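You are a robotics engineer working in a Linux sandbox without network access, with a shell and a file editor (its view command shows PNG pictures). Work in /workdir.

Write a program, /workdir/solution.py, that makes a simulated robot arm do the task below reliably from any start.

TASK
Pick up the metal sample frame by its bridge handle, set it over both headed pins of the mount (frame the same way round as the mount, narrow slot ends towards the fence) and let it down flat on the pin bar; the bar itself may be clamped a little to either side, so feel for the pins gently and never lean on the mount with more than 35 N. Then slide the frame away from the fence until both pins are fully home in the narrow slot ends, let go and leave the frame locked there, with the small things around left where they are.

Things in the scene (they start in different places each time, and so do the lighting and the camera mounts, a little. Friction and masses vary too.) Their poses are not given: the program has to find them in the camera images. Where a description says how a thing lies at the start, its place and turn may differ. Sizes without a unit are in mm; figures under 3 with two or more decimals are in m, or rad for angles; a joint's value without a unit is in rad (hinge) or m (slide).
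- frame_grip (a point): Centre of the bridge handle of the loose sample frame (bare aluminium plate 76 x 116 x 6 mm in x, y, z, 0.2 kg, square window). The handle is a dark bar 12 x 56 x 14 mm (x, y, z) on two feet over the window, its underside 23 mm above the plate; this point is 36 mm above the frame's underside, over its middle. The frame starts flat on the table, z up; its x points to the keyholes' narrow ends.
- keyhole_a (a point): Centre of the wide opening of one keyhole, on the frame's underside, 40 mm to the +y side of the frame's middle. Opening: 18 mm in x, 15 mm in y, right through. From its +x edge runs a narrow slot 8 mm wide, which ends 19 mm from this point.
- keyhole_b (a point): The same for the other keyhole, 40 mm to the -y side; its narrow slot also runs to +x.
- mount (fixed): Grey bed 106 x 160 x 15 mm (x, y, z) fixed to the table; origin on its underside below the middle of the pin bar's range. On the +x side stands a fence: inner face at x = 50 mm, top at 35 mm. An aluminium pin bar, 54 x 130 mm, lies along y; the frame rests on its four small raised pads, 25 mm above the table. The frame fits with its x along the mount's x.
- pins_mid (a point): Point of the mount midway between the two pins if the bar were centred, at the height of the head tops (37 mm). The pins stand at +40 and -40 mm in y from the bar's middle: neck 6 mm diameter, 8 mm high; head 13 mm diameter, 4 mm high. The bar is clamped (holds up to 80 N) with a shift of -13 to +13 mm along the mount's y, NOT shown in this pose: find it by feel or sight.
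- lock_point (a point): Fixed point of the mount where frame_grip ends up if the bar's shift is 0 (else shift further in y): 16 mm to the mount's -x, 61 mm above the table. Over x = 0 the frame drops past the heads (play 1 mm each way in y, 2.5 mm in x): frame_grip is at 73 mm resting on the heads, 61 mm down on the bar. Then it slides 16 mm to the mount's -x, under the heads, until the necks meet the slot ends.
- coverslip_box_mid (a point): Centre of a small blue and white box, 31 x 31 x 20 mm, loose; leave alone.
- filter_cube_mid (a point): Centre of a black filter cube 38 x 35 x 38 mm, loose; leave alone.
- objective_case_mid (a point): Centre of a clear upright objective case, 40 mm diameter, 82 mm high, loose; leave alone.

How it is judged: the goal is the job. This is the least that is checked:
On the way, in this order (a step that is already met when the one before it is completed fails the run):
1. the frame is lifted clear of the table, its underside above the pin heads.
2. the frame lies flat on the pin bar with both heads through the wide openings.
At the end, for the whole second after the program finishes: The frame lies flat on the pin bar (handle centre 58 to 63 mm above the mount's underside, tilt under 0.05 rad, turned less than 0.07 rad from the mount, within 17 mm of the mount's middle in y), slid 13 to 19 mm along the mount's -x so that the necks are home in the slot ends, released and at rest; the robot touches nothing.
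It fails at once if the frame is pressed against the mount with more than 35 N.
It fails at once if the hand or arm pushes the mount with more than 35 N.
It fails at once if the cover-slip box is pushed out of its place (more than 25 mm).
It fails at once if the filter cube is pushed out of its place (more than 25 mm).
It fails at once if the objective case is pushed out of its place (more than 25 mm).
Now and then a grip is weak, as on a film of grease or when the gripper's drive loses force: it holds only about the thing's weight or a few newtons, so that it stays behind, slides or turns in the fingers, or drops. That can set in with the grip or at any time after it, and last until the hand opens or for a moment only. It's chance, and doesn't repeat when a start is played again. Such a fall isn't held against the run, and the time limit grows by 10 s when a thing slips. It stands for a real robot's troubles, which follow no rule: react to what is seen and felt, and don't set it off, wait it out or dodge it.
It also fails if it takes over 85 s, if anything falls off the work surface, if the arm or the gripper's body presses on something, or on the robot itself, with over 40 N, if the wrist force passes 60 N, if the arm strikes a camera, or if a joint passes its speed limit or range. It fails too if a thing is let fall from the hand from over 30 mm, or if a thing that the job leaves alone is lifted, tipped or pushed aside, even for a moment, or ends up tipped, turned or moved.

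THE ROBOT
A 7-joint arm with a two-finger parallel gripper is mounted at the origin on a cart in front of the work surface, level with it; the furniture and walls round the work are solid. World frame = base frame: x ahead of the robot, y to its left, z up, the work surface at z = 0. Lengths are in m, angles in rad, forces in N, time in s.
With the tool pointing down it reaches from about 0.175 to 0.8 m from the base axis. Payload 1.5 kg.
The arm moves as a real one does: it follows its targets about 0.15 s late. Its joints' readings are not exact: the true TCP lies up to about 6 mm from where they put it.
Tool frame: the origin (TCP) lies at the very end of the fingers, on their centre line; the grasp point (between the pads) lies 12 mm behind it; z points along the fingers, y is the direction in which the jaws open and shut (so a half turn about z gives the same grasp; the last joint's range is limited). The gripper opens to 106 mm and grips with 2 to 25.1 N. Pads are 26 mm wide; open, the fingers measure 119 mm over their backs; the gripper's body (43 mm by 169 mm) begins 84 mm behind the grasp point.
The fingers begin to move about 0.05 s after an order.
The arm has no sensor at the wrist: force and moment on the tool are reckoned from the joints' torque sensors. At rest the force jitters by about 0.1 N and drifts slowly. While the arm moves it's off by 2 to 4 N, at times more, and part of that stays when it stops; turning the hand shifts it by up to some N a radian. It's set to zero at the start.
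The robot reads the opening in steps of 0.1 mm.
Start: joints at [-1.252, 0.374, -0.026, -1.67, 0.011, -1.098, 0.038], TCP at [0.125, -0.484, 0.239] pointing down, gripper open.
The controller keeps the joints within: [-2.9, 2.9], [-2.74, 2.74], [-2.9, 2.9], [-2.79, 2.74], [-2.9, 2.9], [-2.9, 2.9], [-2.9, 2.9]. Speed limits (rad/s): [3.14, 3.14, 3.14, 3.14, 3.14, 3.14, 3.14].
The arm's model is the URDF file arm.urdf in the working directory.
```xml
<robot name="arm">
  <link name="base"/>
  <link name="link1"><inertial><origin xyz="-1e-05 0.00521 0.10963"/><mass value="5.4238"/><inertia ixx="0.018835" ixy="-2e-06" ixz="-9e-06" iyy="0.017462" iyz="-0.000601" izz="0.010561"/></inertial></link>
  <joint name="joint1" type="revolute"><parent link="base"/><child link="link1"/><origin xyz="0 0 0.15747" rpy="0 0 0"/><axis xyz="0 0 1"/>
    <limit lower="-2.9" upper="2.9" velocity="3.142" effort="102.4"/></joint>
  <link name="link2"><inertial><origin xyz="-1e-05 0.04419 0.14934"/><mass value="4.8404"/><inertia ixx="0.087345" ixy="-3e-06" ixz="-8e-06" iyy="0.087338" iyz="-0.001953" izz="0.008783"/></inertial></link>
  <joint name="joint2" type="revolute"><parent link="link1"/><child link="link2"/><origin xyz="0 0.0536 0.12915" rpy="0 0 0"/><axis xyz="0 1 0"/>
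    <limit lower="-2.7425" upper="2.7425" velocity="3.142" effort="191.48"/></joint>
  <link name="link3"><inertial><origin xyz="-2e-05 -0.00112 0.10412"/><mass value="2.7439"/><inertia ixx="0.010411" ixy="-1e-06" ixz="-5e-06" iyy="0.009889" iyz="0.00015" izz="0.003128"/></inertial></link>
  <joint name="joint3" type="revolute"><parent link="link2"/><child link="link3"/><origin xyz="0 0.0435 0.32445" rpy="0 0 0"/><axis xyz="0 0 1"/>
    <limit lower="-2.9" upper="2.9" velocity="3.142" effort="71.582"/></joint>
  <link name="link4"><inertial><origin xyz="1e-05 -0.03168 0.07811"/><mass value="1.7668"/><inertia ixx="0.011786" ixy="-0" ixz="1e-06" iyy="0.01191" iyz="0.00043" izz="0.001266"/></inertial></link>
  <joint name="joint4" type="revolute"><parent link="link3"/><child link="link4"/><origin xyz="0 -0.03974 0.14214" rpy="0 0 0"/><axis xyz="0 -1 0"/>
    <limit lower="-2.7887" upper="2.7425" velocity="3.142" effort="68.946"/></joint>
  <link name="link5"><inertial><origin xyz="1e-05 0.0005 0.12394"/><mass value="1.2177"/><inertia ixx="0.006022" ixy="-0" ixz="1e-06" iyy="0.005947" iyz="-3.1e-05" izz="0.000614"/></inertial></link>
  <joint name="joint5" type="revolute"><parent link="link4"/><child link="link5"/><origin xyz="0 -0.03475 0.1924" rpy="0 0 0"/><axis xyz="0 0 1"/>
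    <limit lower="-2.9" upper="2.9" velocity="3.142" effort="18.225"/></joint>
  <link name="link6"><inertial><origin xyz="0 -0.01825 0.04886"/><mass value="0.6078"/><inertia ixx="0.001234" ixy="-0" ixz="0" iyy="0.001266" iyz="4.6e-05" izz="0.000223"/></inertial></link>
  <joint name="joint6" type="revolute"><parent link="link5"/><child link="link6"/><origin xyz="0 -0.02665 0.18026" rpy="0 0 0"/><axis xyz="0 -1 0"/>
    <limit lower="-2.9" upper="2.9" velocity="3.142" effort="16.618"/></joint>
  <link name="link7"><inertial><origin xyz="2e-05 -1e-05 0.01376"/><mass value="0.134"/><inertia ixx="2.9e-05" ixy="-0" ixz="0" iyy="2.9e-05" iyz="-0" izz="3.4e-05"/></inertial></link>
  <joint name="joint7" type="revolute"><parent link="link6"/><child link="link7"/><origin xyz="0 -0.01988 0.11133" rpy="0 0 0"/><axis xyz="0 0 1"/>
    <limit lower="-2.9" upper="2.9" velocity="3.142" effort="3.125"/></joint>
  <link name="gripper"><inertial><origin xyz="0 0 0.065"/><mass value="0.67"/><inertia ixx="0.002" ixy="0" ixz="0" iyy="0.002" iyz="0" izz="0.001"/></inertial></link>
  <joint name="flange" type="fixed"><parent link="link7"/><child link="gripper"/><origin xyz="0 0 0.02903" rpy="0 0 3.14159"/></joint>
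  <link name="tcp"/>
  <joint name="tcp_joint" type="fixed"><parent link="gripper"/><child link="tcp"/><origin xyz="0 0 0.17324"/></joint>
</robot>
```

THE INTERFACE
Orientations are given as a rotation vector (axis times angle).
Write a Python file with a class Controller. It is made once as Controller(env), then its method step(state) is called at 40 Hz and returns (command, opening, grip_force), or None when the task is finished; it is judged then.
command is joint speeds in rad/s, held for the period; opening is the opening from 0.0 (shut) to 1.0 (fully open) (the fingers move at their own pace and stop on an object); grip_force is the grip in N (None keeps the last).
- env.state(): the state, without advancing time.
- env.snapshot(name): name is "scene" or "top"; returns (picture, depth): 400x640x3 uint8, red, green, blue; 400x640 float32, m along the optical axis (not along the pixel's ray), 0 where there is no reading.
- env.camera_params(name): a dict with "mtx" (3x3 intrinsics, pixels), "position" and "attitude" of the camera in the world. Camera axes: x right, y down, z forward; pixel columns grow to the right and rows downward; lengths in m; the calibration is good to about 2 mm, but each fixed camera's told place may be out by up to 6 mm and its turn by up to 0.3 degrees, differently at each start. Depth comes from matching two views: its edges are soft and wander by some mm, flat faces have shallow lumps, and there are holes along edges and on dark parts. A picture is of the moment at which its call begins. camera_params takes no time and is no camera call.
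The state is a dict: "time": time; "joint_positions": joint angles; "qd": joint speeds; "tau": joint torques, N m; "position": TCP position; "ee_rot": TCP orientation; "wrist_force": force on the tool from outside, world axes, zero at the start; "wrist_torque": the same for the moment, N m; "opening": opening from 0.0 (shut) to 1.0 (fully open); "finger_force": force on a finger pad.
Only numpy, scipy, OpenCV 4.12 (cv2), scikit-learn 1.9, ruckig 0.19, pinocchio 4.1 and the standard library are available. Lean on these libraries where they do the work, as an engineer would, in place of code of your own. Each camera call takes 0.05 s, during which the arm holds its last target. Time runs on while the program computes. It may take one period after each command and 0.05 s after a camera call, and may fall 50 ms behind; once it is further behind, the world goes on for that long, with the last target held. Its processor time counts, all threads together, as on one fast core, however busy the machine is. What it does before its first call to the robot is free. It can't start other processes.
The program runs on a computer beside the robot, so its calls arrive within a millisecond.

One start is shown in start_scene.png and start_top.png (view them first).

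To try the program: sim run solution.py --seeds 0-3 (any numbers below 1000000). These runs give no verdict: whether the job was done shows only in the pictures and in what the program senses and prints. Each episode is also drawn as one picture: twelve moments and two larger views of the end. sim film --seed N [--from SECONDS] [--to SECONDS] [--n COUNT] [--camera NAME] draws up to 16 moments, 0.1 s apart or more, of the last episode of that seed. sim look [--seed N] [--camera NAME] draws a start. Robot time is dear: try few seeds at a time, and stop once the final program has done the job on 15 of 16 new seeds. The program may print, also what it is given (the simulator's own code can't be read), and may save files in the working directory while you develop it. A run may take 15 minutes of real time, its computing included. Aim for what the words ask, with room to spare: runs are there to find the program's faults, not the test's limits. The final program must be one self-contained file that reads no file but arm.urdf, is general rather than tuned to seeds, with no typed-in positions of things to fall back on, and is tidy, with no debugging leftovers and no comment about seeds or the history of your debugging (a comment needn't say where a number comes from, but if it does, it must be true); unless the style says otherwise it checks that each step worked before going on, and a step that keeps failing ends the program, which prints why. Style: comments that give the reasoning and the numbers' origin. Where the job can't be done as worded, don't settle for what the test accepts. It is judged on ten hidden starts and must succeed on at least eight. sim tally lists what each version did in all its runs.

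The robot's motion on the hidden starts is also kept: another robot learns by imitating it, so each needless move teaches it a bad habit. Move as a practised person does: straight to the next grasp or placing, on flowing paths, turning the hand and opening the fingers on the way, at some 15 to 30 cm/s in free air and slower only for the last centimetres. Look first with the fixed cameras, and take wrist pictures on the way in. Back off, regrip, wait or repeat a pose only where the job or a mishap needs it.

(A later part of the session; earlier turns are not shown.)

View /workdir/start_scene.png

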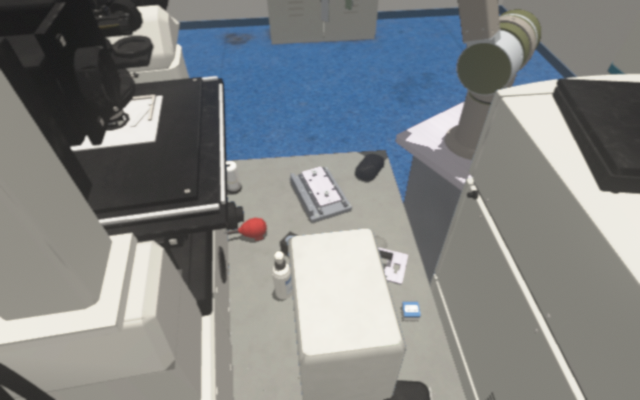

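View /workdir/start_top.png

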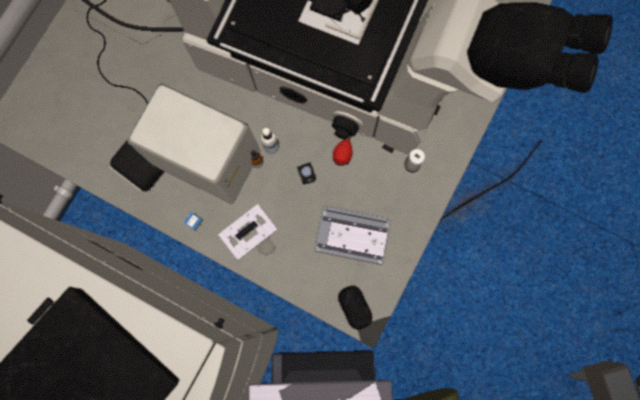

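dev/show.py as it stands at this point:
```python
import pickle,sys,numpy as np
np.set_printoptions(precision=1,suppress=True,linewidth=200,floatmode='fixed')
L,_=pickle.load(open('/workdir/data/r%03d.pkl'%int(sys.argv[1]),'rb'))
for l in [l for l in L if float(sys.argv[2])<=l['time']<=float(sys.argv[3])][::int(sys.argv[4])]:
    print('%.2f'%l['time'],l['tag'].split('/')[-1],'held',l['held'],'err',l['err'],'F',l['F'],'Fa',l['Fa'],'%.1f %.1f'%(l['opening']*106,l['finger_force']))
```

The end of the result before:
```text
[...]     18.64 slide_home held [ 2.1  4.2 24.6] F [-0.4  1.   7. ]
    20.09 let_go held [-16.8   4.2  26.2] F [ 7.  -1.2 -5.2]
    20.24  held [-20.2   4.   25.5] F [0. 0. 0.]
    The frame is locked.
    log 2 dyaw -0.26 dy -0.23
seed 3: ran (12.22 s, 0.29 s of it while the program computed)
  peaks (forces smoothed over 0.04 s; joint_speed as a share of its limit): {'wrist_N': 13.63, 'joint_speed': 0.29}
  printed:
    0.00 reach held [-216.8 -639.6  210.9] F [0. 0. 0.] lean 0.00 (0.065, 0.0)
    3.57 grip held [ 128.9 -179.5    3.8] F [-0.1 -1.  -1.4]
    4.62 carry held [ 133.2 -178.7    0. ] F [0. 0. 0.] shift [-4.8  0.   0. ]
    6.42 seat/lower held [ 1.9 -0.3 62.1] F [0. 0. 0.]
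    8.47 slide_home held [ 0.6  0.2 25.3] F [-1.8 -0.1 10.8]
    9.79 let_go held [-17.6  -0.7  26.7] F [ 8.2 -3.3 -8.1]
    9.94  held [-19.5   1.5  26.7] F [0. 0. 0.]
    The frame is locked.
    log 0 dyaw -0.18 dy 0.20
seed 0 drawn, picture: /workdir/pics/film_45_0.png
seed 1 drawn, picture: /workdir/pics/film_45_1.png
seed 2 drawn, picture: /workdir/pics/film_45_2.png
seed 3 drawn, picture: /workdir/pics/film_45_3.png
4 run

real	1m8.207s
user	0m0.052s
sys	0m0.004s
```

```bash
cd /workdir; python dev/show.py 3 6.8 11.5 3; echo; python dev/show.py 3 21.8 23.2 3; echo;  python dev/show.py 0 6.4 10.4 2; echo; python dev/show.py 2 8 18.6 6
```

View /workdir/pics/film_45_3.png

```text
6.81 follow held [ 5.6  3.1 66.0] err [-5.6 -3.1 -8.6] F [-1.7  1.7 -3.4] Fa [-1.5  0.8 -3.3] 11.9 25.0
6.88 follow held [ 2.9  0.3 63.8] err [-2.9 -0.3 -8.8] F [-1.0  2.5 -3.3] Fa [-0.8  1.6 -3.3] 11.9 25.0
6.96 lower held [ 2.1 -0.4 60.5] err [-2.1  0.4 -7.6] F [-0.0 -0.5 -0.4] Fa [-1.0  1.2 -2.8] 11.9 25.0
7.03 lower held [ 1.0 -0.1 57.1] err [-1.0  0.1 -6.3] F [-0.0 -1.1 -1.0] Fa [-1.0  0.4 -3.8] 11.9 25.0
7.11 lower held [ 0.8 -0.1 54.3] err [-0.8  0.1 -5.6] F [-0.3  0.2 -0.0] Fa [-1.4  1.5 -3.1] 11.9 25.0
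7.18 lower held [ 0.8 -0.0 51.9] err [-0.8  0.0 -5.3] F [0.2 0.2 0.2] Fa [-0.8  1.6 -2.6] 11.9 25.0
7.26 lower held [ 0.5 -0.1 49.6] err [-0.5  0.1 -5.0] F [ 0.6 -0.1 -0.3] Fa [-0.3  1.4 -3.3] 11.9 25.0
7.33 lower held [ 0.4 -0.1 47.4] err [-0.4  0.1 -4.5] F [ 0.4 -0.6 -0.4] Fa [-0.4  0.7 -3.5] 11.9 25.0
7.41 lower held [ 0.3 -0.1 45.3] err [-0.3  0.1 -3.9] F [ 0.3 -0.7 -0.0] Fa [-0.3  0.4 -3.2] 11.9 25.0
7.48 lower held [ 0.2 -0.2 43.5] err [-0.2  0.2 -3.3] F [ 0.7 -0.9 -0.4] Fa [ 0.4  0.0 -3.6] 11.9 25.0
7.56 lower held [ 0.1 -0.2 42.0] err [-0.1  0.2 -2.8] F [ 0.7 -0.1  0.2] Fa [ 0.7  0.5 -3.1] 11.9 25.0
7.63 lower held [ 0.1 -0.2 40.7] err [-0.1  0.2 -2.6] F [0.8 0.1 0.0] Fa [ 0.9  0.7 -3.3] 11.9 25.0
7.71 lower held [ 0.1 -0.2 39.6] err [-0.1  0.2 -2.6] F [ 0.3  0.4 -0.1] Fa [ 1.0  0.9 -3.5] 11.9 25.0
7.78 lower held [ 0.1 -0.2 38.6] err [-0.1  0.2 -2.5] F [ 0.7  0.9 -0.5] Fa [ 1.5  1.4 -3.9] 11.9 25.0
7.86 lower held [ 0.1 -0.2 37.5] err [-0.1  0.2 -2.5] F [0.6 0.4 0.3] Fa [ 1.4  0.9 -3.1] 11.9 25.0
7.93 lower held [ 0.1 -0.1 36.4] err [-0.1  0.1 -2.5] F [ 1.0  0.6 -0.1] Fa [ 1.7  1.1 -3.5] 11.9 25.0
8.01 lower held [ 0.2 -0.1 35.4] err [-0.2  0.1 -2.5] F [0.3 0.4 0.5] Fa [ 1.1  1.0 -2.9] 11.9 25.0
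8.08 lower held [ 0.2 -0.1 34.3] err [-0.2  0.1 -2.5] F [0.9 0.7 0.4] Fa [ 1.6  1.2 -3.0] 11.9 25.0
8.16 lower held [ 0.2 -0.1 33.3] err [-0.2  0.1 -2.5] F [0.7 0.7 0.5] Fa [ 1.5  1.2 -2.9] 11.9 25.0
8.23 lower held [ 0.2 -0.1 32.2] err [-0.2  0.1 -2.5] F [0.3 0.5 1.1] Fa [ 1.0  1.0 -2.3] 11.9 25.0
8.31 lower held [ 0.2 -0.1 31.1] err [-0.2  0.1 -2.5] F [-0.3  0.6  1.4] Fa [ 0.4  1.1 -2.0] 11.9 25.0
8.38 lower held [ 0.2 -0.0 30.2] err [-0.2  0.0 -2.5] F [-0.4  1.6  3.9] Fa [0.3 2.1 0.5] 11.9 25.0
8.46 lower held [ 0.4  0.1 29.8] err [-0.4 -0.1 -0.2] F [-1.1  2.8  9.4] Fa [-0.4  3.3  6.0] 11.9 25.0
8.53 lower held [ 0.4  0.1 29.8] err [-0.4 -0.1 -1.1] F [-1.3  2.9  9.7] Fa [-0.5  3.4  6.4] 11.9 25.0
8.61 feel_for_pins held [ 0.4  0.1 29.8] err [-0.4  0.1  0.4] F [-1.5  2.7 10.0] Fa [-0.7  3.2  6.6] 11.9 25.0
8.68 feel_for_pins held [ 0.4  0.1 29.8] err [-0.4  0.7 -0.1] F [-1.6  2.8 10.0] Fa [-0.8  3.3  6.6] 11.9 25.0
8.76 feel_for_pins held [ 0.4  0.1 29.9] err [-0.4  1.3 -0.1] F [-1.1  2.5  8.3] Fa [-0.3  3.1  5.0] 11.9 25.0
8.83 feel_for_pins held [ 0.4  0.1 29.8] err [-0.4  1.9  0.6] F [-1.1  1.9  8.5] Fa [-0.3  2.4  5.1] 11.9 25.0
8.91 feel_for_pins held [ 0.3  0.1 30.0] err [-0.3  2.4 -0.6] F [-0.7  0.2  5.3] Fa [0.0 0.7 1.9] 11.9 25.0
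8.98 feel_for_pins held [ 0.2  0.2 30.0] err [-0.2  1.7  0.6] F [-0.8 -1.5  4.5] Fa [-0.0 -0.9  1.2] 11.9 25.0
9.06 feel_for_pins held [ 0.2  0.3 30.0] err [-0.2  1.1 -0.4] F [-0.9 -2.0  3.6] Fa [-0.2 -1.5  0.2] 11.9 25.0
9.13 feel_for_pins held [ 0.2  0.7 30.1] err [-0.2  0.2  0.2] F [-1.0 -1.6  3.4] Fa [-0.3 -1.0  0.0] 11.9 25.0
9.21 feel_for_pins held [ 0.2  0.7 30.1] err [-0.2 -0.3 -0.2] F [-1.0 -1.6  3.8] Fa [-0.3 -1.0  0.4] 11.9 25.0
9.28 feel_for_pins held [ 0.2  0.7 30.1] err [-0.2 -0.9 -0.8] F [-0.7 -1.7  4.0] Fa [ 0.0 -1.2  0.6] 11.9 25.0
9.36 feel_for_pins held [ 0.2  0.7 30.1] err [-0.2 -1.5 -0.0] F [-0.6 -1.4  3.8] Fa [ 0.1 -0.9  0.4] 11.9 25.0
9.43 feel_for_pins held [ 0.1  0.7 30.1] err [-0.1 -2.0 -1.0] F [-0.3 -1.0  3.9] Fa [ 0.4 -0.5  0.5] 11.9 25.0
9.51 feel_for_pins held [ 0.2  0.6 30.1] err [-0.2 -2.5  0.1] F [-0.1  0.5  4.8] Fa [0.7 1.0 1.4] 11.9 25.0
9.58 feel_for_pins held [ 0.3  0.5 30.1] err [-0.3 -3.0 -0.5] F [-0.5  2.0  6.5] Fa [0.2 2.5 3.1] 11.9 25.0
9.66 feel_for_pins held [ 0.3  0.1 30.1] err [-0.3 -3.2  0.1] F [-0.8  1.9  6.0] Fa [-0.0  2.4  2.6] 11.9 25.0
9.73 feel_for_pins held [ 0.4 -0.2 30.0] err [-0.4 -3.5  0.4] F [-0.9  3.7  8.5] Fa [-0.2  4.2  5.1] 11.9 25.0
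9.81 feel_for_pins held [ 0.3 -0.5 30.1] err [-0.1 -3.5 -0.5] F [-0.8  4.7  7.8] Fa [-0.1  5.2  4.4] 11.9 25.0
9.88 feel_for_pins held [ 0.2 -1.6 29.9] err [ 0.6 -2.4  0.8] F [-0.6  3.3  6.1] Fa [0.2 3.8 2.8] 11.9 25.0
9.96 feel_for_pins held [ 0.2 -2.1 29.8] err [ 1.2 -1.9  0.1] F [-0.9  2.7  4.7] Fa [-0.1  3.3  1.3] 11.9 25.0
10.03 feel_for_pins held [ 0.2 -2.1 29.8] err [ 1.8 -1.9  0.7] F [-1.6  4.0  5.1] Fa [-0.9  4.6  1.7] 11.9 25.0
10.11 feel_for_pins held [ 0.3 -2.1 29.8] err [ 2.3 -1.9  0.7] F [-2.4  5.5  7.2] Fa [-1.7  6.0  3.8] 11.9 25.0
10.18 feel_for_pins held [ 0.3 -2.2 29.8] err [ 2.9 -1.8  0.6] F [-2.2  5.5  5.5] Fa [-1.4  6.0  2.1] 11.9 25.0
10.26 feel_for_pins held [ 0.4 -2.2 29.8] err [ 3.1 -1.6  1.4] F [-3.2  6.1  8.1] Fa [-2.5  6.6  4.7] 11.9 25.0
10.33 feel_for_pins held [ 0.4 -2.2 29.8] err [ 3.1 -1.0  0.3] F [-3.1  5.7  6.1] Fa [-2.4  6.2  2.7] 11.9 25.0
10.41 feel_for_pins held [ 0.4 -2.2 29.8] err [ 3.1 -0.4  1.5] F [-3.5  5.1  6.3] Fa [-2.8  5.6  2.9] 11.9 25.0
10.48 feel_for_pins held [ 0.4 -2.2 29.8] err [3.1 0.2 0.9] F [-3.3  4.6  6.1] Fa [-2.6  5.1  2.7] 11.9 25.0
10.56 feel_for_pins held [ 0.4 -2.2 29.8] err [3.1 0.8 1.1] F [-3.7  4.0  5.9] Fa [-2.9  4.5  2.5] 11.9 25.0
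10.63 feel_for_pins held [ 0.4 -2.1 29.8] err [3.1 1.3 1.3] F [-3.5  3.0  5.6] Fa [-2.8  3.5  2.2] 11.9 25.0
10.71 feel_for_pins held [ 0.4 -2.1 29.8] err [3.1 1.9 0.7] F [-3.7  2.2  4.3] Fa [-2.9  2.7  0.9] 11.9 25.0
10.78 feel_for_pins held [ 0.5 -2.1 29.8] err [3.0 2.5 1.5] F [-4.6  1.3  4.1] Fa [-3.9  1.8  0.7] 11.9 25.0
10.86 feel_for_pins held [ 0.6 -2.1 29.8] err [2.9 2.7 0.4] F [-4.4 -0.3  0.9] Fa [-3.7  0.2 -2.5] 11.9 25.0
10.93 feel_for_pins held [ 1.4 -2.0 29.9] err [2.1 2.5 0.5] F [-3.8 -1.4 -2.3] Fa [-3.0 -0.9 -5.7] 11.9 25.0
11.01 feel_for_pins held [ 2.6 -1.6 30.0] err [ 0.9  2.2 -0.2] F [-2.9 -1.6 -2.7] Fa [-2.2 -1.1 -6.1] 11.9 25.0
11.08 feel_for_pins held [ 2.6 -1.5 30.0] err [ 0.9  2.1 -0.9] F [-3.2 -2.2 -3.0] Fa [-2.5 -1.7 -6.4] 11.9 25.0
11.16 feel_for_pins held [ 3.1 -1.3 30.0] err [ 0.4  1.8 -0.7] F [-3.5 -1.9 -2.4] Fa [-2.7 -1.4 -5.8] 11.9 25.0
11.23 feel_for_pins held [ 3.7 -0.9 30.1] err [-0.2  1.4 -1.8] F [-3.1 -2.1 -2.7] Fa [-2.3 -1.6 -6.0] 11.9 25.0
11.31 feel_for_pins held [ 4.0 -0.7 30.0] err [-0.5  1.3 -1.2] F [-3.7 -2.1 -2.0] Fa [-2.9 -1.6 -5.4] 11.9 25.0
11.38 feel_for_pins held [ 4.2 -0.6 30.0] err [-0.7  1.2 -2.0] F [-4.1 -2.2 -0.2] Fa [-3.3 -1.7 -3.6] 11.9 25.0
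11.46 feel_for_pins held [ 4.2 -0.6 29.9] err [-0.7  1.2 -1.6] F [-3.7 -2.3  1.9] Fa [-3.0 -1.7 -1.5] 11.9 25.0

21.81 feel_for_pins held [ 4.5 -2.3 29.3] err [-4.0 -4.6  0.0] F [ 0.2 10.0  2.7] Fa [ 0.9 10.5 -0.6] 11.9 25.0
21.88 feel_for_pins held [ 4.5 -2.3 29.2] err [-4.4 -4.7  1.2] F [ 0.3 10.2  4.4] Fa [ 1.0 10.7  1.0] 11.9 25.0
21.96 follow held [ 4.5 -2.3 29.2] err [-4.5 -4.7  0.8] F [ 0.3  0.2 -0.8] Fa [ 1.5 11.0  0.6] 11.9 25.0
22.03 follow held [ 4.4 -2.3 29.3] err [-4.4 -4.7  2.6] F [ 0.6  0.1 -2.0] Fa [ 1.7 10.9 -0.6] 11.9 25.0
22.11 follow held [ 4.3 -2.4 29.4] err [-4.3 -4.6  8.2] F [ 0.7 -0.8 -4.8] Fa [ 1.8 10.0 -3.4] 11.9 25.0
22.18 pause held [ 3.7 -2.5 30.4] err [-3.7 -4.5  0.6] F [  2.1  -3.3 -12.8] Fa [  3.3   7.6 -11.4] 11.9 25.0
22.26 pause held [ 2.0 -2.0 31.9] err [-2.0 -5.0 -0.9] F [  3.2  -4.9 -29.6] Fa [  4.3   6.0 -28.2] 12.0 24.8
22.33 pause held [ 2.5 -2.1 31.6] err [-2.5 -4.9 -0.6] F [  0.6  -1.5 -10.9] Fa [ 1.8  9.4 -9.4] 11.9 24.8
22.41 pause held [ 2.7 -2.4 31.0] err [-2.7 -4.6 -0.1] F [-0.1 -0.2 -4.7] Fa [ 1.1 10.6 -3.2] 11.9 24.8
22.48 let_go held [ 2.9 -2.5 30.8] err [-2.9 -4.5  0.2] F [-0.6 -0.5 -3.5] Fa [ 0.5 10.4 -2.0] 11.9 24.9
22.56 let_go held [ 3.2 -4.7 31.0] err [-3.2 -2.3 -0.0] F [ -1.0 -10.1  -4.4] Fa [ 0.2  0.7 -2.9] 13.4 0.3
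22.63 look_again held [  2.7 -10.9  32.3] err [-2.7  3.9 -1.3] F [ -1.4 -11.8  -2.3] Fa [-0.3 -1.0 -0.8] 25.6 0.0
22.71 look_again held [ 1.6 -9.1 31.3] err [-1.6  2.1  0.6] F [ -0.7 -10.2  -3.8] Fa [ 0.5  0.6 -2.3] 32.2 0.0
22.78 look_again held [ 1.9 -9.8 32.0] err [-1.9  2.8  4.0] F [ -0.4 -11.1  -2.9] Fa [ 0.8 -0.3 -1.4] 33.7 0.0
22.86 look_again held [-0.2 -8.7 32.0] err [ 0.2  1.7 12.5] F [-1.0 -9.7 -3.4] Fa [ 0.1  1.1 -1.9] 33.9 0.0
22.93 look_again held [-1.0 -7.7 35.9] err [ 1.0  0.7 20.6] F [-1.2 -9.6 -3.6] Fa [ 0.0  1.2 -2.1] 34.0 0.0
23.01 look_again held [-1.8 -7.5 43.6] err [ 1.8  0.5 26.2] F [ -2.3 -11.0  -2.0] Fa [-1.1 -0.1 -0.6] 34.0 0.0
23.08 look_again held [-0.8 -7.8 55.2] err [ 0.8  0.8 27.7] F [ -1.2 -12.0  -2.1] Fa [-0.1 -1.2 -0.7] 34.0 0.0
23.16 look_again held [-0.3 -7.8 68.0] err [-0.0  0.6 26.0] F [ -1.7 -10.3  -3.2] Fa [-0.6  0.6 -1.7] 34.0 0.0

6.42 lower held [ 1.9 -0.3 62.1] err [-1.9  0.3 -7.8] F [0.0 0.0 0.0] Fa [ 0.7 -0.7 -2.1] 11.9 25.0
6.47 lower held [ 1.3 -0.0 59.7] err [-1.3  0.0 -6.8] F [0.3 0.3 0.0] Fa [ 0.9 -0.4 -2.1] 11.9 25.0
6.52 lower held [ 0.7 -0.2 57.4] err [-0.7  0.2 -5.9] F [-0.5 -0.1  0.0] Fa [ 0.1 -0.8 -2.1] 11.9 25.0
6.57 lower held [ 0.5 -0.3 55.6] err [-0.5  0.3 -5.5] F [-0.5  0.5  0.7] Fa [ 0.1 -0.2 -1.4] 11.9 25.0
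6.62 lower held [ 0.6 -0.2 54.0] err [-0.6  0.2 -5.3] F [0.1 0.6 1.0] Fa [ 0.7  0.1 -1.0] 11.9 25.0
6.67 lower held [ 0.6 -0.2 52.4] err [-0.6  0.2 -5.1] F [-0.0  0.4  1.1] Fa [ 0.6 -0.1 -0.7] 11.9 25.0
6.72 lower held [ 0.5 -0.2 50.9] err [-0.5  0.2 -5.0] F [-0.3  0.3  0.3] Fa [ 0.2  0.1 -1.2] 11.9 25.0
6.77 lower held [ 0.5 -0.2 49.4] err [-0.5  0.2 -4.8] F [-0.0  0.0  0.2] Fa [ 0.4 -0.1 -1.2] 11.9 25.0
6.82 lower held [ 0.4 -0.2 48.0] err [-0.4  0.2 -4.5] F [-0.3 -0.4  0.0] Fa [-0.1 -0.5 -1.3] 11.9 25.0
6.87 lower held [ 0.4 -0.1 46.6] err [-0.4  0.1 -4.2] F [-0.6 -0.3 -0.6] Fa [-0.5 -0.5 -1.9] 11.9 25.0
6.92 lower held [ 0.3 -0.1 45.3] err [-0.3  0.1 -3.8] F [-0.4 -0.2 -0.8] Fa [-0.3 -0.4 -2.1] 11.9 25.0
6.97 lower held [ 0.3 -0.1 44.1] err [-0.3  0.1 -3.4] F [-0.7 -0.3 -0.8] Fa [-0.7 -0.5 -2.1] 11.9 25.0
7.02 lower held [ 0.2 -0.0 43.0] err [-0.2  0.0 -3.0] F [-0.5 -0.7 -0.2] Fa [-0.7 -1.0 -1.7] 11.9 25.0
7.07 lower held [ 0.2  0.0 42.0] err [-0.2 -0.0 -2.8] F [-0.1 -1.0  0.2] Fa [-0.5 -1.4 -1.5] 11.9 25.0
7.12 lower held [ 0.2  0.0 41.2] err [-0.2 -0.0 -2.6] F [ 0.1 -1.0 -0.1] Fa [-0.3 -1.6 -2.0] 11.9 25.0
7.17 lower held [ 0.2  0.1 40.4] err [-0.2 -0.1 -2.6] F [ 0.2 -0.8 -0.1] Fa [-0.2 -1.6 -2.0] 11.9 25.0
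7.22 lower held [ 0.2  0.1 39.7] err [-0.2 -0.1 -2.5] F [ 0.6 -0.2 -0.3] Fa [ 0.3 -1.4 -2.3] 11.9 25.0
7.27 lower held [ 0.2  0.1 39.0] err [-0.2 -0.1 -2.5] F [ 0.4 -0.1  0.1] Fa [ 0.1 -1.5 -2.0] 11.9 25.0
7.32 lower held [ 0.2  0.1 38.3] err [-0.2 -0.1 -2.5] F [-0.0 -0.0 -0.4] Fa [-0.3 -1.4 -2.5] 11.9 25.0
7.37 lower held [ 0.2  0.1 37.5] err [-0.2 -0.1 -2.5] F [ 0.1 -0.0 -0.2] Fa [-0.2 -1.4 -2.2] 11.9 25.0
7.42 lower held [ 0.3  0.1 37.0] err [-0.3 -0.1 -2.7] F [-0.6  0.1  2.3] Fa [-0.9 -1.3  0.3] 11.9 25.0
7.47 lower held [ 0.4 -0.1 36.5] err [-0.4  0.1 -2.9] F [-0.4 -0.7  0.2] Fa [-0.7 -2.1 -1.8] 11.9 25.0
7.52 lower held [ 0.4 -0.4 35.5] err [-0.4  0.4 -2.6] F [ 0.3 -0.6 -0.8] Fa [-0.0 -2.0 -2.8] 11.9 25.0
7.57 lower held [ 0.1 -0.4 34.6] err [-0.1  0.4 -2.3] F [ 0.7 -0.8 -0.7] Fa [ 0.4 -2.1 -2.8] 11.9 25.0
7.62 lower held [ 0.0 -0.4 33.9] err [-0.0  0.4 -2.4] F [ 0.4 -0.9  0.0] Fa [ 0.1 -2.3 -2.0] 11.9 25.0
7.67 lower held [ 0.1 -0.4 33.2] err [-0.1  0.4 -2.4] F [ 0.8 -0.4  0.1] Fa [ 0.5 -1.8 -1.9] 11.9 25.0
7.72 lower held [ 0.1 -0.4 32.5] err [-0.1  0.4 -2.4] F [ 0.7 -0.7  0.1] Fa [ 0.4 -2.1 -1.9] 11.9 25.0
7.77 lower held [ 0.2 -0.4 31.9] err [-0.2  0.4 -2.4] F [ 0.7 -0.6 -0.2] Fa [ 0.4 -1.9 -2.2] 11.9 25.0
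7.82 lower held [ 0.2 -0.4 31.2] err [-0.2  0.4 -2.4] F [ 0.9 -0.5 -0.0] Fa [ 0.6 -1.9 -2.0] 11.9 25.0
7.87 lower held [ 0.2 -0.4 30.5] err [-0.2  0.4 -2.4] F [ 1.0 -0.6 -0.1] Fa [ 0.7 -2.0 -2.1] 11.9 25.0
7.92 lower held [ 0.2 -0.4 29.8] err [-0.2  0.4 -2.4] F [ 0.8 -0.9 -0.3] Fa [ 0.6 -2.2 -2.3] 11.9 25.0
7.97 lower held [ 0.2 -0.3 29.1] err [-0.2  0.3 -2.4] F [ 1.2 -0.4 -0.2] Fa [ 0.9 -1.8 -2.2] 11.9 25.0
8.02 lower held [ 0.2 -0.3 28.4] err [-0.2  0.3 -2.4] F [ 0.8 -0.5  0.0] Fa [ 0.5 -1.9 -2.0] 11.9 25.0
8.07 lower held [ 0.3 -0.3 27.7] err [-0.3  0.3 -2.4] F [ 0.8 -0.5 -0.0] Fa [ 0.5 -1.8 -2.0] 11.9 25.0
8.12 lower held [ 0.3  0.1 26.9] err [-0.3 -0.1 -2.4] F [ 0.7 -0.4 -0.4] Fa [ 0.4 -1.8 -2.4] 11.9 25.0
8.17 lower held [ 0.4  0.3 26.3] err [-0.4 -0.3 -2.4] F [ 0.7  0.0 -1.1] Fa [ 0.4 -1.3 -3.1] 11.9 25.0
8.22 lower held [ 0.4  0.1 25.6] err [-0.4 -0.1 -2.5] F [ 0.7 -0.2 -1.2] Fa [ 0.4 -1.6 -3.2] 11.9 25.0
8.27 lower held [ 0.5  0.2 25.3] err [-0.5 -0.2 -1.5] F [-0.3  0.3  5.3] Fa [-0.6 -1.1  3.3] 11.9 25.0
8.32 lower held [ 0.6  0.2 25.3] err [-0.6 -0.2 -0.4] F [-1.6 -0.3  9.8] Fa [-1.9 -1.7  7.8] 11.9 25.0
8.37 lower held [ 0.6  0.2 25.3] err [-0.6 -0.2 -0.9] F [-2.0 -0.0 10.9] Fa [-2.3 -1.4  8.9] 11.9 25.0
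8.42 lower held [ 0.6  0.2 25.3] err [-0.6 -0.2 -1.6] F [-1.8 -0.1 10.7] Fa [-2.1 -1.5  8.6] 11.9 25.0
8.47 slide_home held [ 0.6  0.2 25.3] err [-1.2 -0.2  0.9] F [-1.8 -0.1 10.8] Fa [-2.1 -1.5  8.8] 11.9 25.0
8.52 slide_home held [ 0.6  0.2 25.3] err [-2.4 -0.2  0.9] F [-1.9  0.1 10.8] Fa [-2.2 -1.2  8.8] 11.9 25.0
8.57 slide_home held [ 0.5  0.2 25.3] err [-3.6 -0.2  0.8] F [-0.6 -0.1  6.2] Fa [-0.9 -1.5  4.2] 11.9 25.0
8.62 slide_home held [ 0.4  0.2 25.5] err [-4.7 -0.2  0.7] F [0.9 0.1 1.9] Fa [ 0.7 -1.2 -0.1] 11.9 25.0
8.67 slide_home held [-0.4  0.2 25.6] err [-5.3 -0.2  0.5] F [ 1.7  0.2 -0.2] Fa [ 1.4 -1.2 -2.2] 11.9 25.0
8.72 slide_home held [-2.1  0.2 25.6] err [-4.8 -0.2  0.5] F [ 0.9  0.5 -0.6] Fa [ 0.6 -0.9 -2.7] 11.9 25.0
8.77 slide_home held [-4.0 -0.1 25.5] err [-4.1  0.1  0.6] F [ 0.9  0.8 -1.0] Fa [ 0.6 -0.6 -3.0] 11.9 25.0
8.82 slide_home held [-5.6 -0.3 25.5] err [-3.8  0.3  0.6] F [ 0.9  0.7 -1.6] Fa [ 0.6 -0.7 -3.6] 11.9 25.0
8.87 slide_home held [-7.0 -0.3 25.6] err [-3.6  0.3  0.5] F [ 0.4  0.8 -2.0] Fa [ 0.1 -0.6 -4.0] 11.9 25.0
8.92 slide_home held [-8.2 -0.2 25.7] err [-3.6  0.2  0.4] F [ 0.2  1.0 -1.6] Fa [-0.1 -0.4 -3.6] 11.9 25.0
8.97 slide_home held [-8.7 -0.2 26.0] err [-4.2  0.2  0.1] F [ 2.1  0.2 -2.3] Fa [ 1.8 -1.1 -4.3] 11.9 25.0
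9.02 slide_home held [-9.4 -0.5 26.2] err [-4.5  0.5 -0.1] F [ 2.6 -0.3 -1.7] Fa [ 2.3 -1.6 -3.7] 11.9 25.0
9.07 slide_home held [-10.9  -0.7  26.3] err [-3.8  0.7 -0.2] F [ 1.5  0.4 -1.6] Fa [ 1.2 -0.9 -3.6] 11.9 25.0
9.12 slide_home held [-12.7  -0.7  26.1] err [-2.8  0.7 -0.0] F [ 1.4 -0.2 -1.7] Fa [ 1.1 -1.5 -3.7] 11.9 25.0
9.17 slide_home held [-13.6  -0.7  26.2] err [-2.6  0.7 -0.1] F [ 1.1 -0.3 -1.5] Fa [ 0.8 -1.7 -3.5] 11.9 25.0
9.22 slide_home held [-14.3  -0.7  26.2] err [-2.6  0.7 -0.1] F [ 1.0 -0.7 -1.5] Fa [ 0.7 -2.1 -3.5] 11.9 25.0
9.27 slide_home held [-14.9  -0.7  26.3] err [-2.6  0.7 -0.2] F [ 1.1 -1.1 -1.3] Fa [ 0.8 -2.4 -3.3] 11.9 25.0
9.32 slide_home held [-15.6  -0.7  26.3] err [-2.6  0.7 -0.2] F [ 1.2 -1.0 -1.5] Fa [ 0.9 -2.3 -3.5] 11.9 25.0
9.37 slide_home held [-16.3  -0.7  26.3] err [-2.6  0.7 -0.2] F [ 0.9 -1.1 -1.6] Fa [ 0.6 -2.5 -3.6] 11.9 25.0
9.42 slide_home held [-17.0  -0.7  26.3] err [-2.7  0.7 -0.2] F [ 1.3 -1.5 -1.9] Fa [ 1.0 -2.8 -3.9] 11.9 25.0
9.47 slide_home held [-17.1  -0.7  26.3] err [-3.2  0.7 -0.2] F [ 2.7 -1.8 -3.5] Fa [ 2.4 -3.2 -5.5] 11.9 25.0
9.52 slide_home held [-17.2  -0.7  26.4] err [-3.8  0.7 -0.3] F [ 4.3 -2.3 -4.8] Fa [ 4.0 -3.6 -6.9] 11.9 25.0
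9.57 slide_home held [-17.3  -0.7  26.4] err [-4.4  0.6 -0.3] F [ 5.9 -2.7 -5.9] Fa [ 5.6 -4.0 -7.9] 11.9 25.0
9.62 slide_home held [-17.4  -0.7  26.5] err [-5.0  0.5 -0.4] F [ 6.9 -3.1 -7.0] Fa [ 6.6 -4.5 -9.0] 11.9 25.0
9.67 slide_home held [-17.5  -0.7  26.5] err [-5.6  0.4 -0.4] F [ 8.0 -3.2 -7.9] Fa [  7.7  -4.5 -10.0] 11.9 25.0
9.72 pause held [-17.6  -0.7  26.6] err [ 0.0  0.4 -0.5] F [ 9.0 -3.5 -8.8] Fa [  8.7  -4.8 -10.9] 11.9 25.0
9.77 pause held [-17.6  -0.7  26.7] err [ 0.1  0.4 -0.6] F [ 9.2 -3.5 -8.8] Fa [  8.9  -4.9 -10.8] 11.9 25.0
9.82 let_go held [-17.5  -0.7  26.8] err [-0.0  0.4 -0.7] F [ 7.2 -2.7 -7.2] Fa [ 6.9 -4.1 -9.2] 11.9 25.0
9.87 let_go held [-18.4  -0.3  26.8] err [ 0.8  0.1 -0.7] F [-0.4 -0.1  0.7] Fa [-0.7 -1.4 -1.3] 13.4 0.7
9.92 let_go held [-19.8   1.1  26.6] err [ 2.2 -1.4 -0.5] F [-0.8  1.0  0.7] Fa [-1.1 -0.3 -1.3] 20.9 0.0
9.97 follow held [-18.9   1.4  26.7] err [ 1.3 -1.7 -0.5] F [ 0.5 -0.4 -0.4] Fa [-0.1 -0.8 -0.8] 29.0 0.0
10.02 follow held [-18.3   0.6  26.7] err [ 0.8 -0.9  0.3] F [ 0.8 -0.5 -0.1] Fa [ 0.2 -0.9 -0.5] 32.2 0.0
10.07 follow held [-18.6   1.1  26.6] err [ 1.1 -1.4  2.7] F [ 0.1  0.2 -0.8] Fa [-0.4 -0.2 -1.2] 33.4 0.0
10.12 follow held [-18.4   1.4  26.8] err [ 0.9 -1.6  6.5] F [ 0.2  0.1 -0.8] Fa [-0.3 -0.3 -1.2] 33.8 0.0
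10.17 follow held [-18.5   0.7  27.3] err [ 0.9 -1.0 11.2] F [ 0.9 -0.2 -0.7] Fa [ 0.4 -0.7 -1.1] 33.9 0.0
10.22 follow held [-19.0   0.1  29.0] err [ 1.5 -0.4 15.3] F [ 0.4 -0.8 -1.8] Fa [-0.2 -1.2 -2.2] 34.0 0.0
10.27 follow held [-18.9   0.1  32.7] err [ 1.3 -0.3 17.5] F [ 0.7 -1.6 -2.0] Fa [ 0.2 -2.1 -2.4] 34.0 0.0
10.32 follow held [-18.2   0.1  37.7] err [ 0.7 -0.4 18.4] F [ 0.3 -0.7 -2.2] Fa [-0.2 -1.2 -2.6] 34.0 0.0
10.37 follow held [-17.8   0.1  43.3] err [ 0.2 -0.4 18.7] F [-0.6 -1.1 -2.4] Fa [-1.1 -1.6 -2.8] 34.0 0.0

8.02 lower held [ 0.3 -0.3 36.3] err [-0.3  0.3 -1.5] F [-1.8  0.7  8.0] Fa [-2.8  0.8  6.7] 11.9 25.0
8.17 feel_for_pins held [ 0.3 -0.3 36.3] err [-0.3  0.9 -0.8] F [-1.7  0.7  8.0] Fa [-2.7  0.8  6.7] 11.9 25.0
8.32 feel_for_pins held [ 0.3 -0.3 36.3] err [-0.3  2.1 -0.1] F [-1.5  0.6  8.2] Fa [-2.5  0.7  6.9] 11.9 25.0
8.47 feel_for_pins held [ 0.2 -0.2 36.3] err [-0.2  2.3  0.1] F [-0.7 -0.7  6.9] Fa [-1.7 -0.6  5.5] 11.9 25.0
8.62 feel_for_pins held [ 0.2 -0.1 36.3] err [-0.2  1.0 -0.7] F [-0.8 -1.5  5.4] Fa [-1.8 -1.4  4.1] 11.9 25.0
8.77 feel_for_pins held [ 0.2 -0.1 36.3] err [-0.2 -0.2 -1.3] F [-0.8 -1.7  5.3] Fa [-1.8 -1.6  3.9] 11.9 25.0
8.92 feel_for_pins held [ 0.2 -0.2 36.3] err [-0.2 -1.3 -0.8] F [ 0.0 -1.4  5.4] Fa [-1.0 -1.3  4.0] 11.9 25.0
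9.07 feel_for_pins held [ 0.2 -0.3 36.3] err [-0.2 -2.4 -0.3] F [-0.0  0.2  6.2] Fa [-1.1  0.2  4.8] 11.9 25.0
9.22 feel_for_pins held [ 0.2 -0.4 36.3] err [-0.2 -3.5  0.4] F [-0.6  2.2  7.6] Fa [-1.6  2.3  6.2] 11.9 25.0
9.37 feel_for_pins held [ 0.4 -0.8 36.3] err [ 0.6 -3.2  0.8] F [-0.5  2.9  7.0] Fa [-1.6  3.0  5.7] 11.9 25.0
9.52 feel_for_pins held [ 0.8 -1.8 36.4] err [ 1.4 -2.2  0.4] F [-0.7  1.3  5.4] Fa [-1.7  1.4  4.1] 11.9 25.0
9.67 feel_for_pins held [ 1.4 -2.6 36.5] err [ 2.0 -1.4 -0.6] F [-1.5  1.0  4.8] Fa [-2.5  1.1  3.5] 11.9 25.0
9.82 feel_for_pins held [ 2.2 -3.6 36.5] err [ 1.3  0.6 -0.1] F [-2.1  1.2  4.8] Fa [-3.1  1.3  3.5] 11.9 25.0
9.97 feel_for_pins held [ 2.9 -4.2 36.5] err [0.6 1.9 0.0] F [-1.1 -0.8  3.0] Fa [-2.1 -0.7  1.6] 11.9 25.0
10.12 feel_for_pins held [ 2.9 -4.2 36.5] err [0.6 2.4 0.1] F [-1.3 -1.7  2.9] Fa [-2.3 -1.6  1.5] 11.9 25.0
10.27 feel_for_pins held [ 3.6 -3.7 36.5] err [-0.1  2.4  0.1] F [-1.1 -2.4  2.2] Fa [-2.1 -2.3  0.8] 11.9 25.0
10.42 feel_for_pins held [ 4.3 -3.0 36.5] err [-0.8  1.7 -0.2] F [-0.5 -2.6  2.5] Fa [-1.6 -2.6  1.1] 11.9 25.0
10.57 feel_for_pins held [ 4.3 -2.9 36.5] err [-0.8  2.3 -1.0] F [-0.1 -3.5  3.2] Fa [-1.2 -3.5  1.9] 11.9 25.0
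10.72 feel_for_pins held [ 4.3 -2.7 36.5] err [-0.8  3.1 -1.6] F [ 0.6 -4.1  3.8] Fa [-0.4 -4.0  2.4] 11.9 25.0
10.87 feel_for_pins held [ 4.4 -1.3 36.5] err [-0.9  2.9 -1.2] F [ 0.4 -5.4  4.6] Fa [-0.6 -5.3  3.3] 11.9 25.0
11.02 feel_for_pins held [ 4.3  0.3 36.4] err [-0.8  2.5 -0.7] F [ 0.9 -6.6  5.7] Fa [-0.1 -6.5  4.4] 11.9 25.0
11.17 feel_for_pins held [ 4.2  2.1 36.3] err [-0.7  1.9 -0.1] F [ 1.3 -5.6  6.0] Fa [ 0.3 -5.5  4.6] 11.9 25.0
11.32 feel_for_pins held [ 4.0  3.6 36.2] err [-1.7  0.7  0.3] F [ 1.5 -5.4  6.5] Fa [ 0.5 -5.3  5.1] 11.9 25.0
11.47 feel_for_pins held [ 3.4  4.7 36.1] err [-2.3 -0.1  0.0] F [ 2.1 -5.7  4.0] Fa [ 1.1 -5.6  2.6] 11.9 25.0
11.62 feel_for_pins held [ 2.6  5.8 36.2] err [-2.5 -0.8 -1.0] F [ 2.7 -3.8  4.1] Fa [ 1.7 -3.7  2.8] 11.9 25.0
11.77 feel_for_pins held [ 2.0  6.2 36.4] err [-2.9 -1.5 -1.0] F [ 3.6 -4.0  5.0] Fa [ 2.6 -3.9  3.6] 11.9 25.0
11.92 feel_for_pins held [ 1.2  6.6 36.4] err [-3.3 -2.2 -0.5] F [ 4.7 -2.8  5.9] Fa [ 3.7 -2.7  4.5] 11.9 25.0
12.07 feel_for_pins held [-0.2  6.6 36.4] err [-3.1 -2.6  0.1] F [ 5.5 -1.8  6.6] Fa [ 4.5 -1.7  5.3] 11.9 25.0
12.22 feel_for_pins held [-2.3  6.0 36.3] err [-1.2 -2.8  0.7] F [ 4.9 -0.2  7.0] Fa [ 3.9 -0.1  5.6] 11.9 25.0
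12.37 feel_for_pins held [-3.4  5.2 36.2] err [-0.1 -3.2  0.6] F [4.2 0.8 5.7] Fa [3.2 0.9 4.4] 11.9 25.0
12.52 feel_for_pins held [-5.6  2.7 35.5] err [ 2.1 -0.9  0.2] F [ 4.3 -0.3 -0.3] Fa [ 3.3 -0.3 -1.7] 11.9 25.0
12.67 feel_for_pins held [-5.9  2.1 35.7] err [ 2.4 -0.4 -0.3] F [ 2.5 -0.7  2.8] Fa [ 1.5 -0.6  1.5] 11.9 25.0
12.82 feel_for_pins held [-5.9  1.6 36.1] err [ 2.4 -1.1 -0.3] F [0.6 0.1 5.4] Fa [-0.4  0.2  4.1] 11.9 25.0
12.97 feel_for_pins held [-5.8  1.3 36.0] err [ 2.3 -2.1  0.3] F [-0.8  1.9  7.7] Fa [-1.8  2.0  6.4] 11.9 25.0
13.12 feel_for_pins held [-5.6  1.0 36.0] err [ 2.1 -2.9  0.8] F [-1.1  3.3  7.8] Fa [-2.1  3.4  6.5] 11.9 25.0
13.27 feel_for_pins held [-5.5  0.7 36.1] err [ 2.0 -3.8  1.1] F [-1.2  4.2  7.2] Fa [-2.2  4.3  5.9] 11.9 25.0
13.42 feel_for_pins held [-4.5 -1.4 36.4] err [ 1.0 -2.6  0.0] F [ 0.7 -1.2  2.1] Fa [-0.3 -1.1  0.7] 11.9 25.0
13.57 feel_for_pins held [-4.1 -4.4 36.5] err [-0.1  0.2 -0.7] F [-0.4 -0.3  2.7] Fa [-1.4 -0.2  1.3] 11.9 25.0
13.72 feel_for_pins held [-4.1 -4.4 36.5] err [-1.0 -0.0 -0.4] F [-0.0  0.9  3.8] Fa [-1.0  1.0  2.5] 11.9 25.0
13.87 feel_for_pins held [-4.1 -4.6 36.5] err [-2.0 -0.1 -0.1] F [0.5 1.0 5.1] Fa [-0.5  1.1  3.8] 11.9 25.0
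14.02 feel_for_pins held [-4.5 -5.2 36.5] err [-2.2  0.3  0.1] F [1.6 0.3 3.2] Fa [0.5 0.4 1.8] 11.9 25.0
14.17 feel_for_pins held [-5.8 -5.9 36.5] err [-1.2  0.9 -0.2] F [ 2.7 -0.2  3.0] Fa [ 1.6 -0.1  1.7] 11.9 25.0
14.32 feel_for_pins held [-6.1 -6.0 36.5] err [-0.9  1.5 -0.5] F [ 3.2 -0.3  2.8] Fa [ 2.1 -0.2  1.5] 11.9 25.0
14.47 feel_for_pins held [-6.3 -6.0 36.5] err [-0.7  2.5 -1.6] F [ 3.4 -0.7  3.3] Fa [ 2.4 -0.6  2.0] 11.9 25.0
14.62 feel_for_pins held [-6.5 -5.8 36.5] err [-0.5  3.6 -1.3] F [ 3.5 -2.0  4.4] Fa [ 2.5 -1.9  3.1] 11.9 25.0
14.77 feel_for_pins held [-7.1 -5.3 36.5] err [ 0.1  4.2 -0.8] F [ 3.2 -3.8  5.6] Fa [ 2.2 -3.7  4.2] 11.9 25.0
14.92 feel_for_pins held [-7.5 -4.0 36.5] err [ 0.5  4.1 -0.3] F [ 2.1 -5.1  6.9] Fa [ 1.1 -5.1  5.6] 11.9 25.0
15.07 feel_for_pins held [-7.9 -2.3 36.5] err [0.9 3.6 0.2] F [ 1.2 -4.0  7.2] Fa [ 0.2 -4.0  5.9] 11.9 25.0
15.22 feel_for_pins held [-8.1 -0.7 36.5] err [ 1.1  3.2 -0.0] F [ 0.8 -3.9  6.2] Fa [-0.2 -3.8  4.9] 11.9 25.0
15.37 feel_for_pins held [-8.2  0.7 36.5] err [ 1.2  3.0 -0.3] F [ 1.4 -3.7  5.6] Fa [ 0.4 -3.6  4.3] 11.9 25.0
15.52 feel_for_pins held [-8.1  2.5 36.4] err [ 1.1  2.5 -0.5] F [ 1.1 -3.6  6.0] Fa [ 0.1 -3.5  4.7] 11.9 25.0
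15.67 feel_for_pins held [-7.8  4.5 36.4] err [1.8 0.5 0.0] F [ 0.6 -3.3  5.9] Fa [-0.4 -3.2  4.6] 11.9 25.0
15.82 feel_for_pins held [-7.5  5.4 36.5] err [ 2.7 -0.4  0.4] F [-0.4 -2.5  5.2] Fa [-1.4 -2.5  3.8] 11.9 25.0
15.97 feel_for_pins held [-6.6  6.5 36.5] err [ 3.0 -1.5  0.8] F [-1.7 -1.2  6.3] Fa [-2.7 -1.2  4.9] 11.9 25.0
16.12 feel_for_pins held [-4.4  6.7 36.5] err [ 2.0 -1.7  0.8] F [-0.9 -0.2  4.4] Fa [-1.9 -0.1  3.0] 11.9 25.0
16.27 feel_for_pins held [-2.1  6.5 36.6] err [ 0.5 -1.5 -0.4] F [ 0.5 -0.7  0.9] Fa [-0.5 -0.6 -0.4] 11.9 25.0
16.42 feel_for_pins held [-1.1  6.4 36.5] err [-0.2 -1.4 -0.7] F [0.0 0.3 2.3] Fa [-1.0  0.4  0.9] 11.9 25.0
16.57 feel_for_pins held [-0.9  6.3 36.5] err [ 0.2 -1.3 -0.4] F [0.0 0.6 3.3] Fa [-1.0  0.7  1.9] 11.9 25.0
16.72 feel_for_pins held [-0.4  5.7 36.4] err [ 0.2 -0.7 -0.1] F [0.1 0.9 4.0] Fa [-0.9  1.0  2.7] 11.9 25.0
16.87 feel_for_pins held [-0.0  5.3 36.3] err [ 0.6 -0.3  0.2] F [-0.4  0.5  4.1] Fa [-1.5  0.6  2.7] 11.9 25.0
17.02 feel_for_pins held [ 0.4  5.0 36.2] err [ 1.1  0.0 -0.2] F [-0.3  0.4  2.9] Fa [-1.3  0.5  1.6] 11.9 25.0
17.17 feel_for_pins held [ 1.4  4.1 35.4] err [ 0.2  0.9 -0.3] F [ 0.2 -0.8 -0.8] Fa [-0.8 -0.7 -2.1] 11.9 25.0
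17.32 feel_for_pins held [ 1.7  4.3 35.2] err [-0.1  0.7 -1.0] F [ 0.7 -0.8 -1.0] Fa [-0.4 -0.7 -2.3] 11.9 25.0
17.47 feel_for_pins held [ 1.7  4.4 34.9] err [-0.1  0.6 -1.0] F [ 0.8 -1.1 -1.4] Fa [-0.3 -1.0 -2.8] 11.9 25.0
17.62 lower held [ 1.8  4.4 34.5] err [-0.1  0.0 -0.9] F [ 1.1 -1.3 -1.2] Fa [ 0.1 -1.2 -2.6] 11.9 25.0
17.77 lower held [ 2.0  4.3 33.8] err [-0.2  0.0 -2.4] F [ 1.1 -0.9 -1.2] Fa [ 0.1 -0.8 -2.5] 11.9 25.0
17.92 lower held [ 2.5  4.3 32.1] err [-0.7  0.1 -2.7] F [ 0.7 -1.2 -0.9] Fa [-0.3 -1.1 -2.3] 11.9 25.0
18.07 lower held [ 2.3  4.3 29.9] err [-0.5  0.1 -2.6] F [ 1.1 -1.3 -0.3] Fa [ 0.1 -1.2 -1.6] 11.9 25.0
18.22 lower held [ 2.2  4.4 27.7] err [-0.4 -0.0 -2.6] F [ 1.4 -0.6  0.4] Fa [ 0.3 -0.5 -0.9] 11.9 25.0
18.37 lower held [ 2.0  4.3 25.6] err [-0.2  0.0 -2.5] F [1.1 0.0 0.8] Fa [ 0.1  0.1 -0.5] 11.9 25.0
18.52 lower held [ 2.1  4.2 24.6] err [-0.3  0.1 -0.8] F [-0.4  0.8  6.9] Fa [-1.4  0.9  5.5] 11.9 25.0
```

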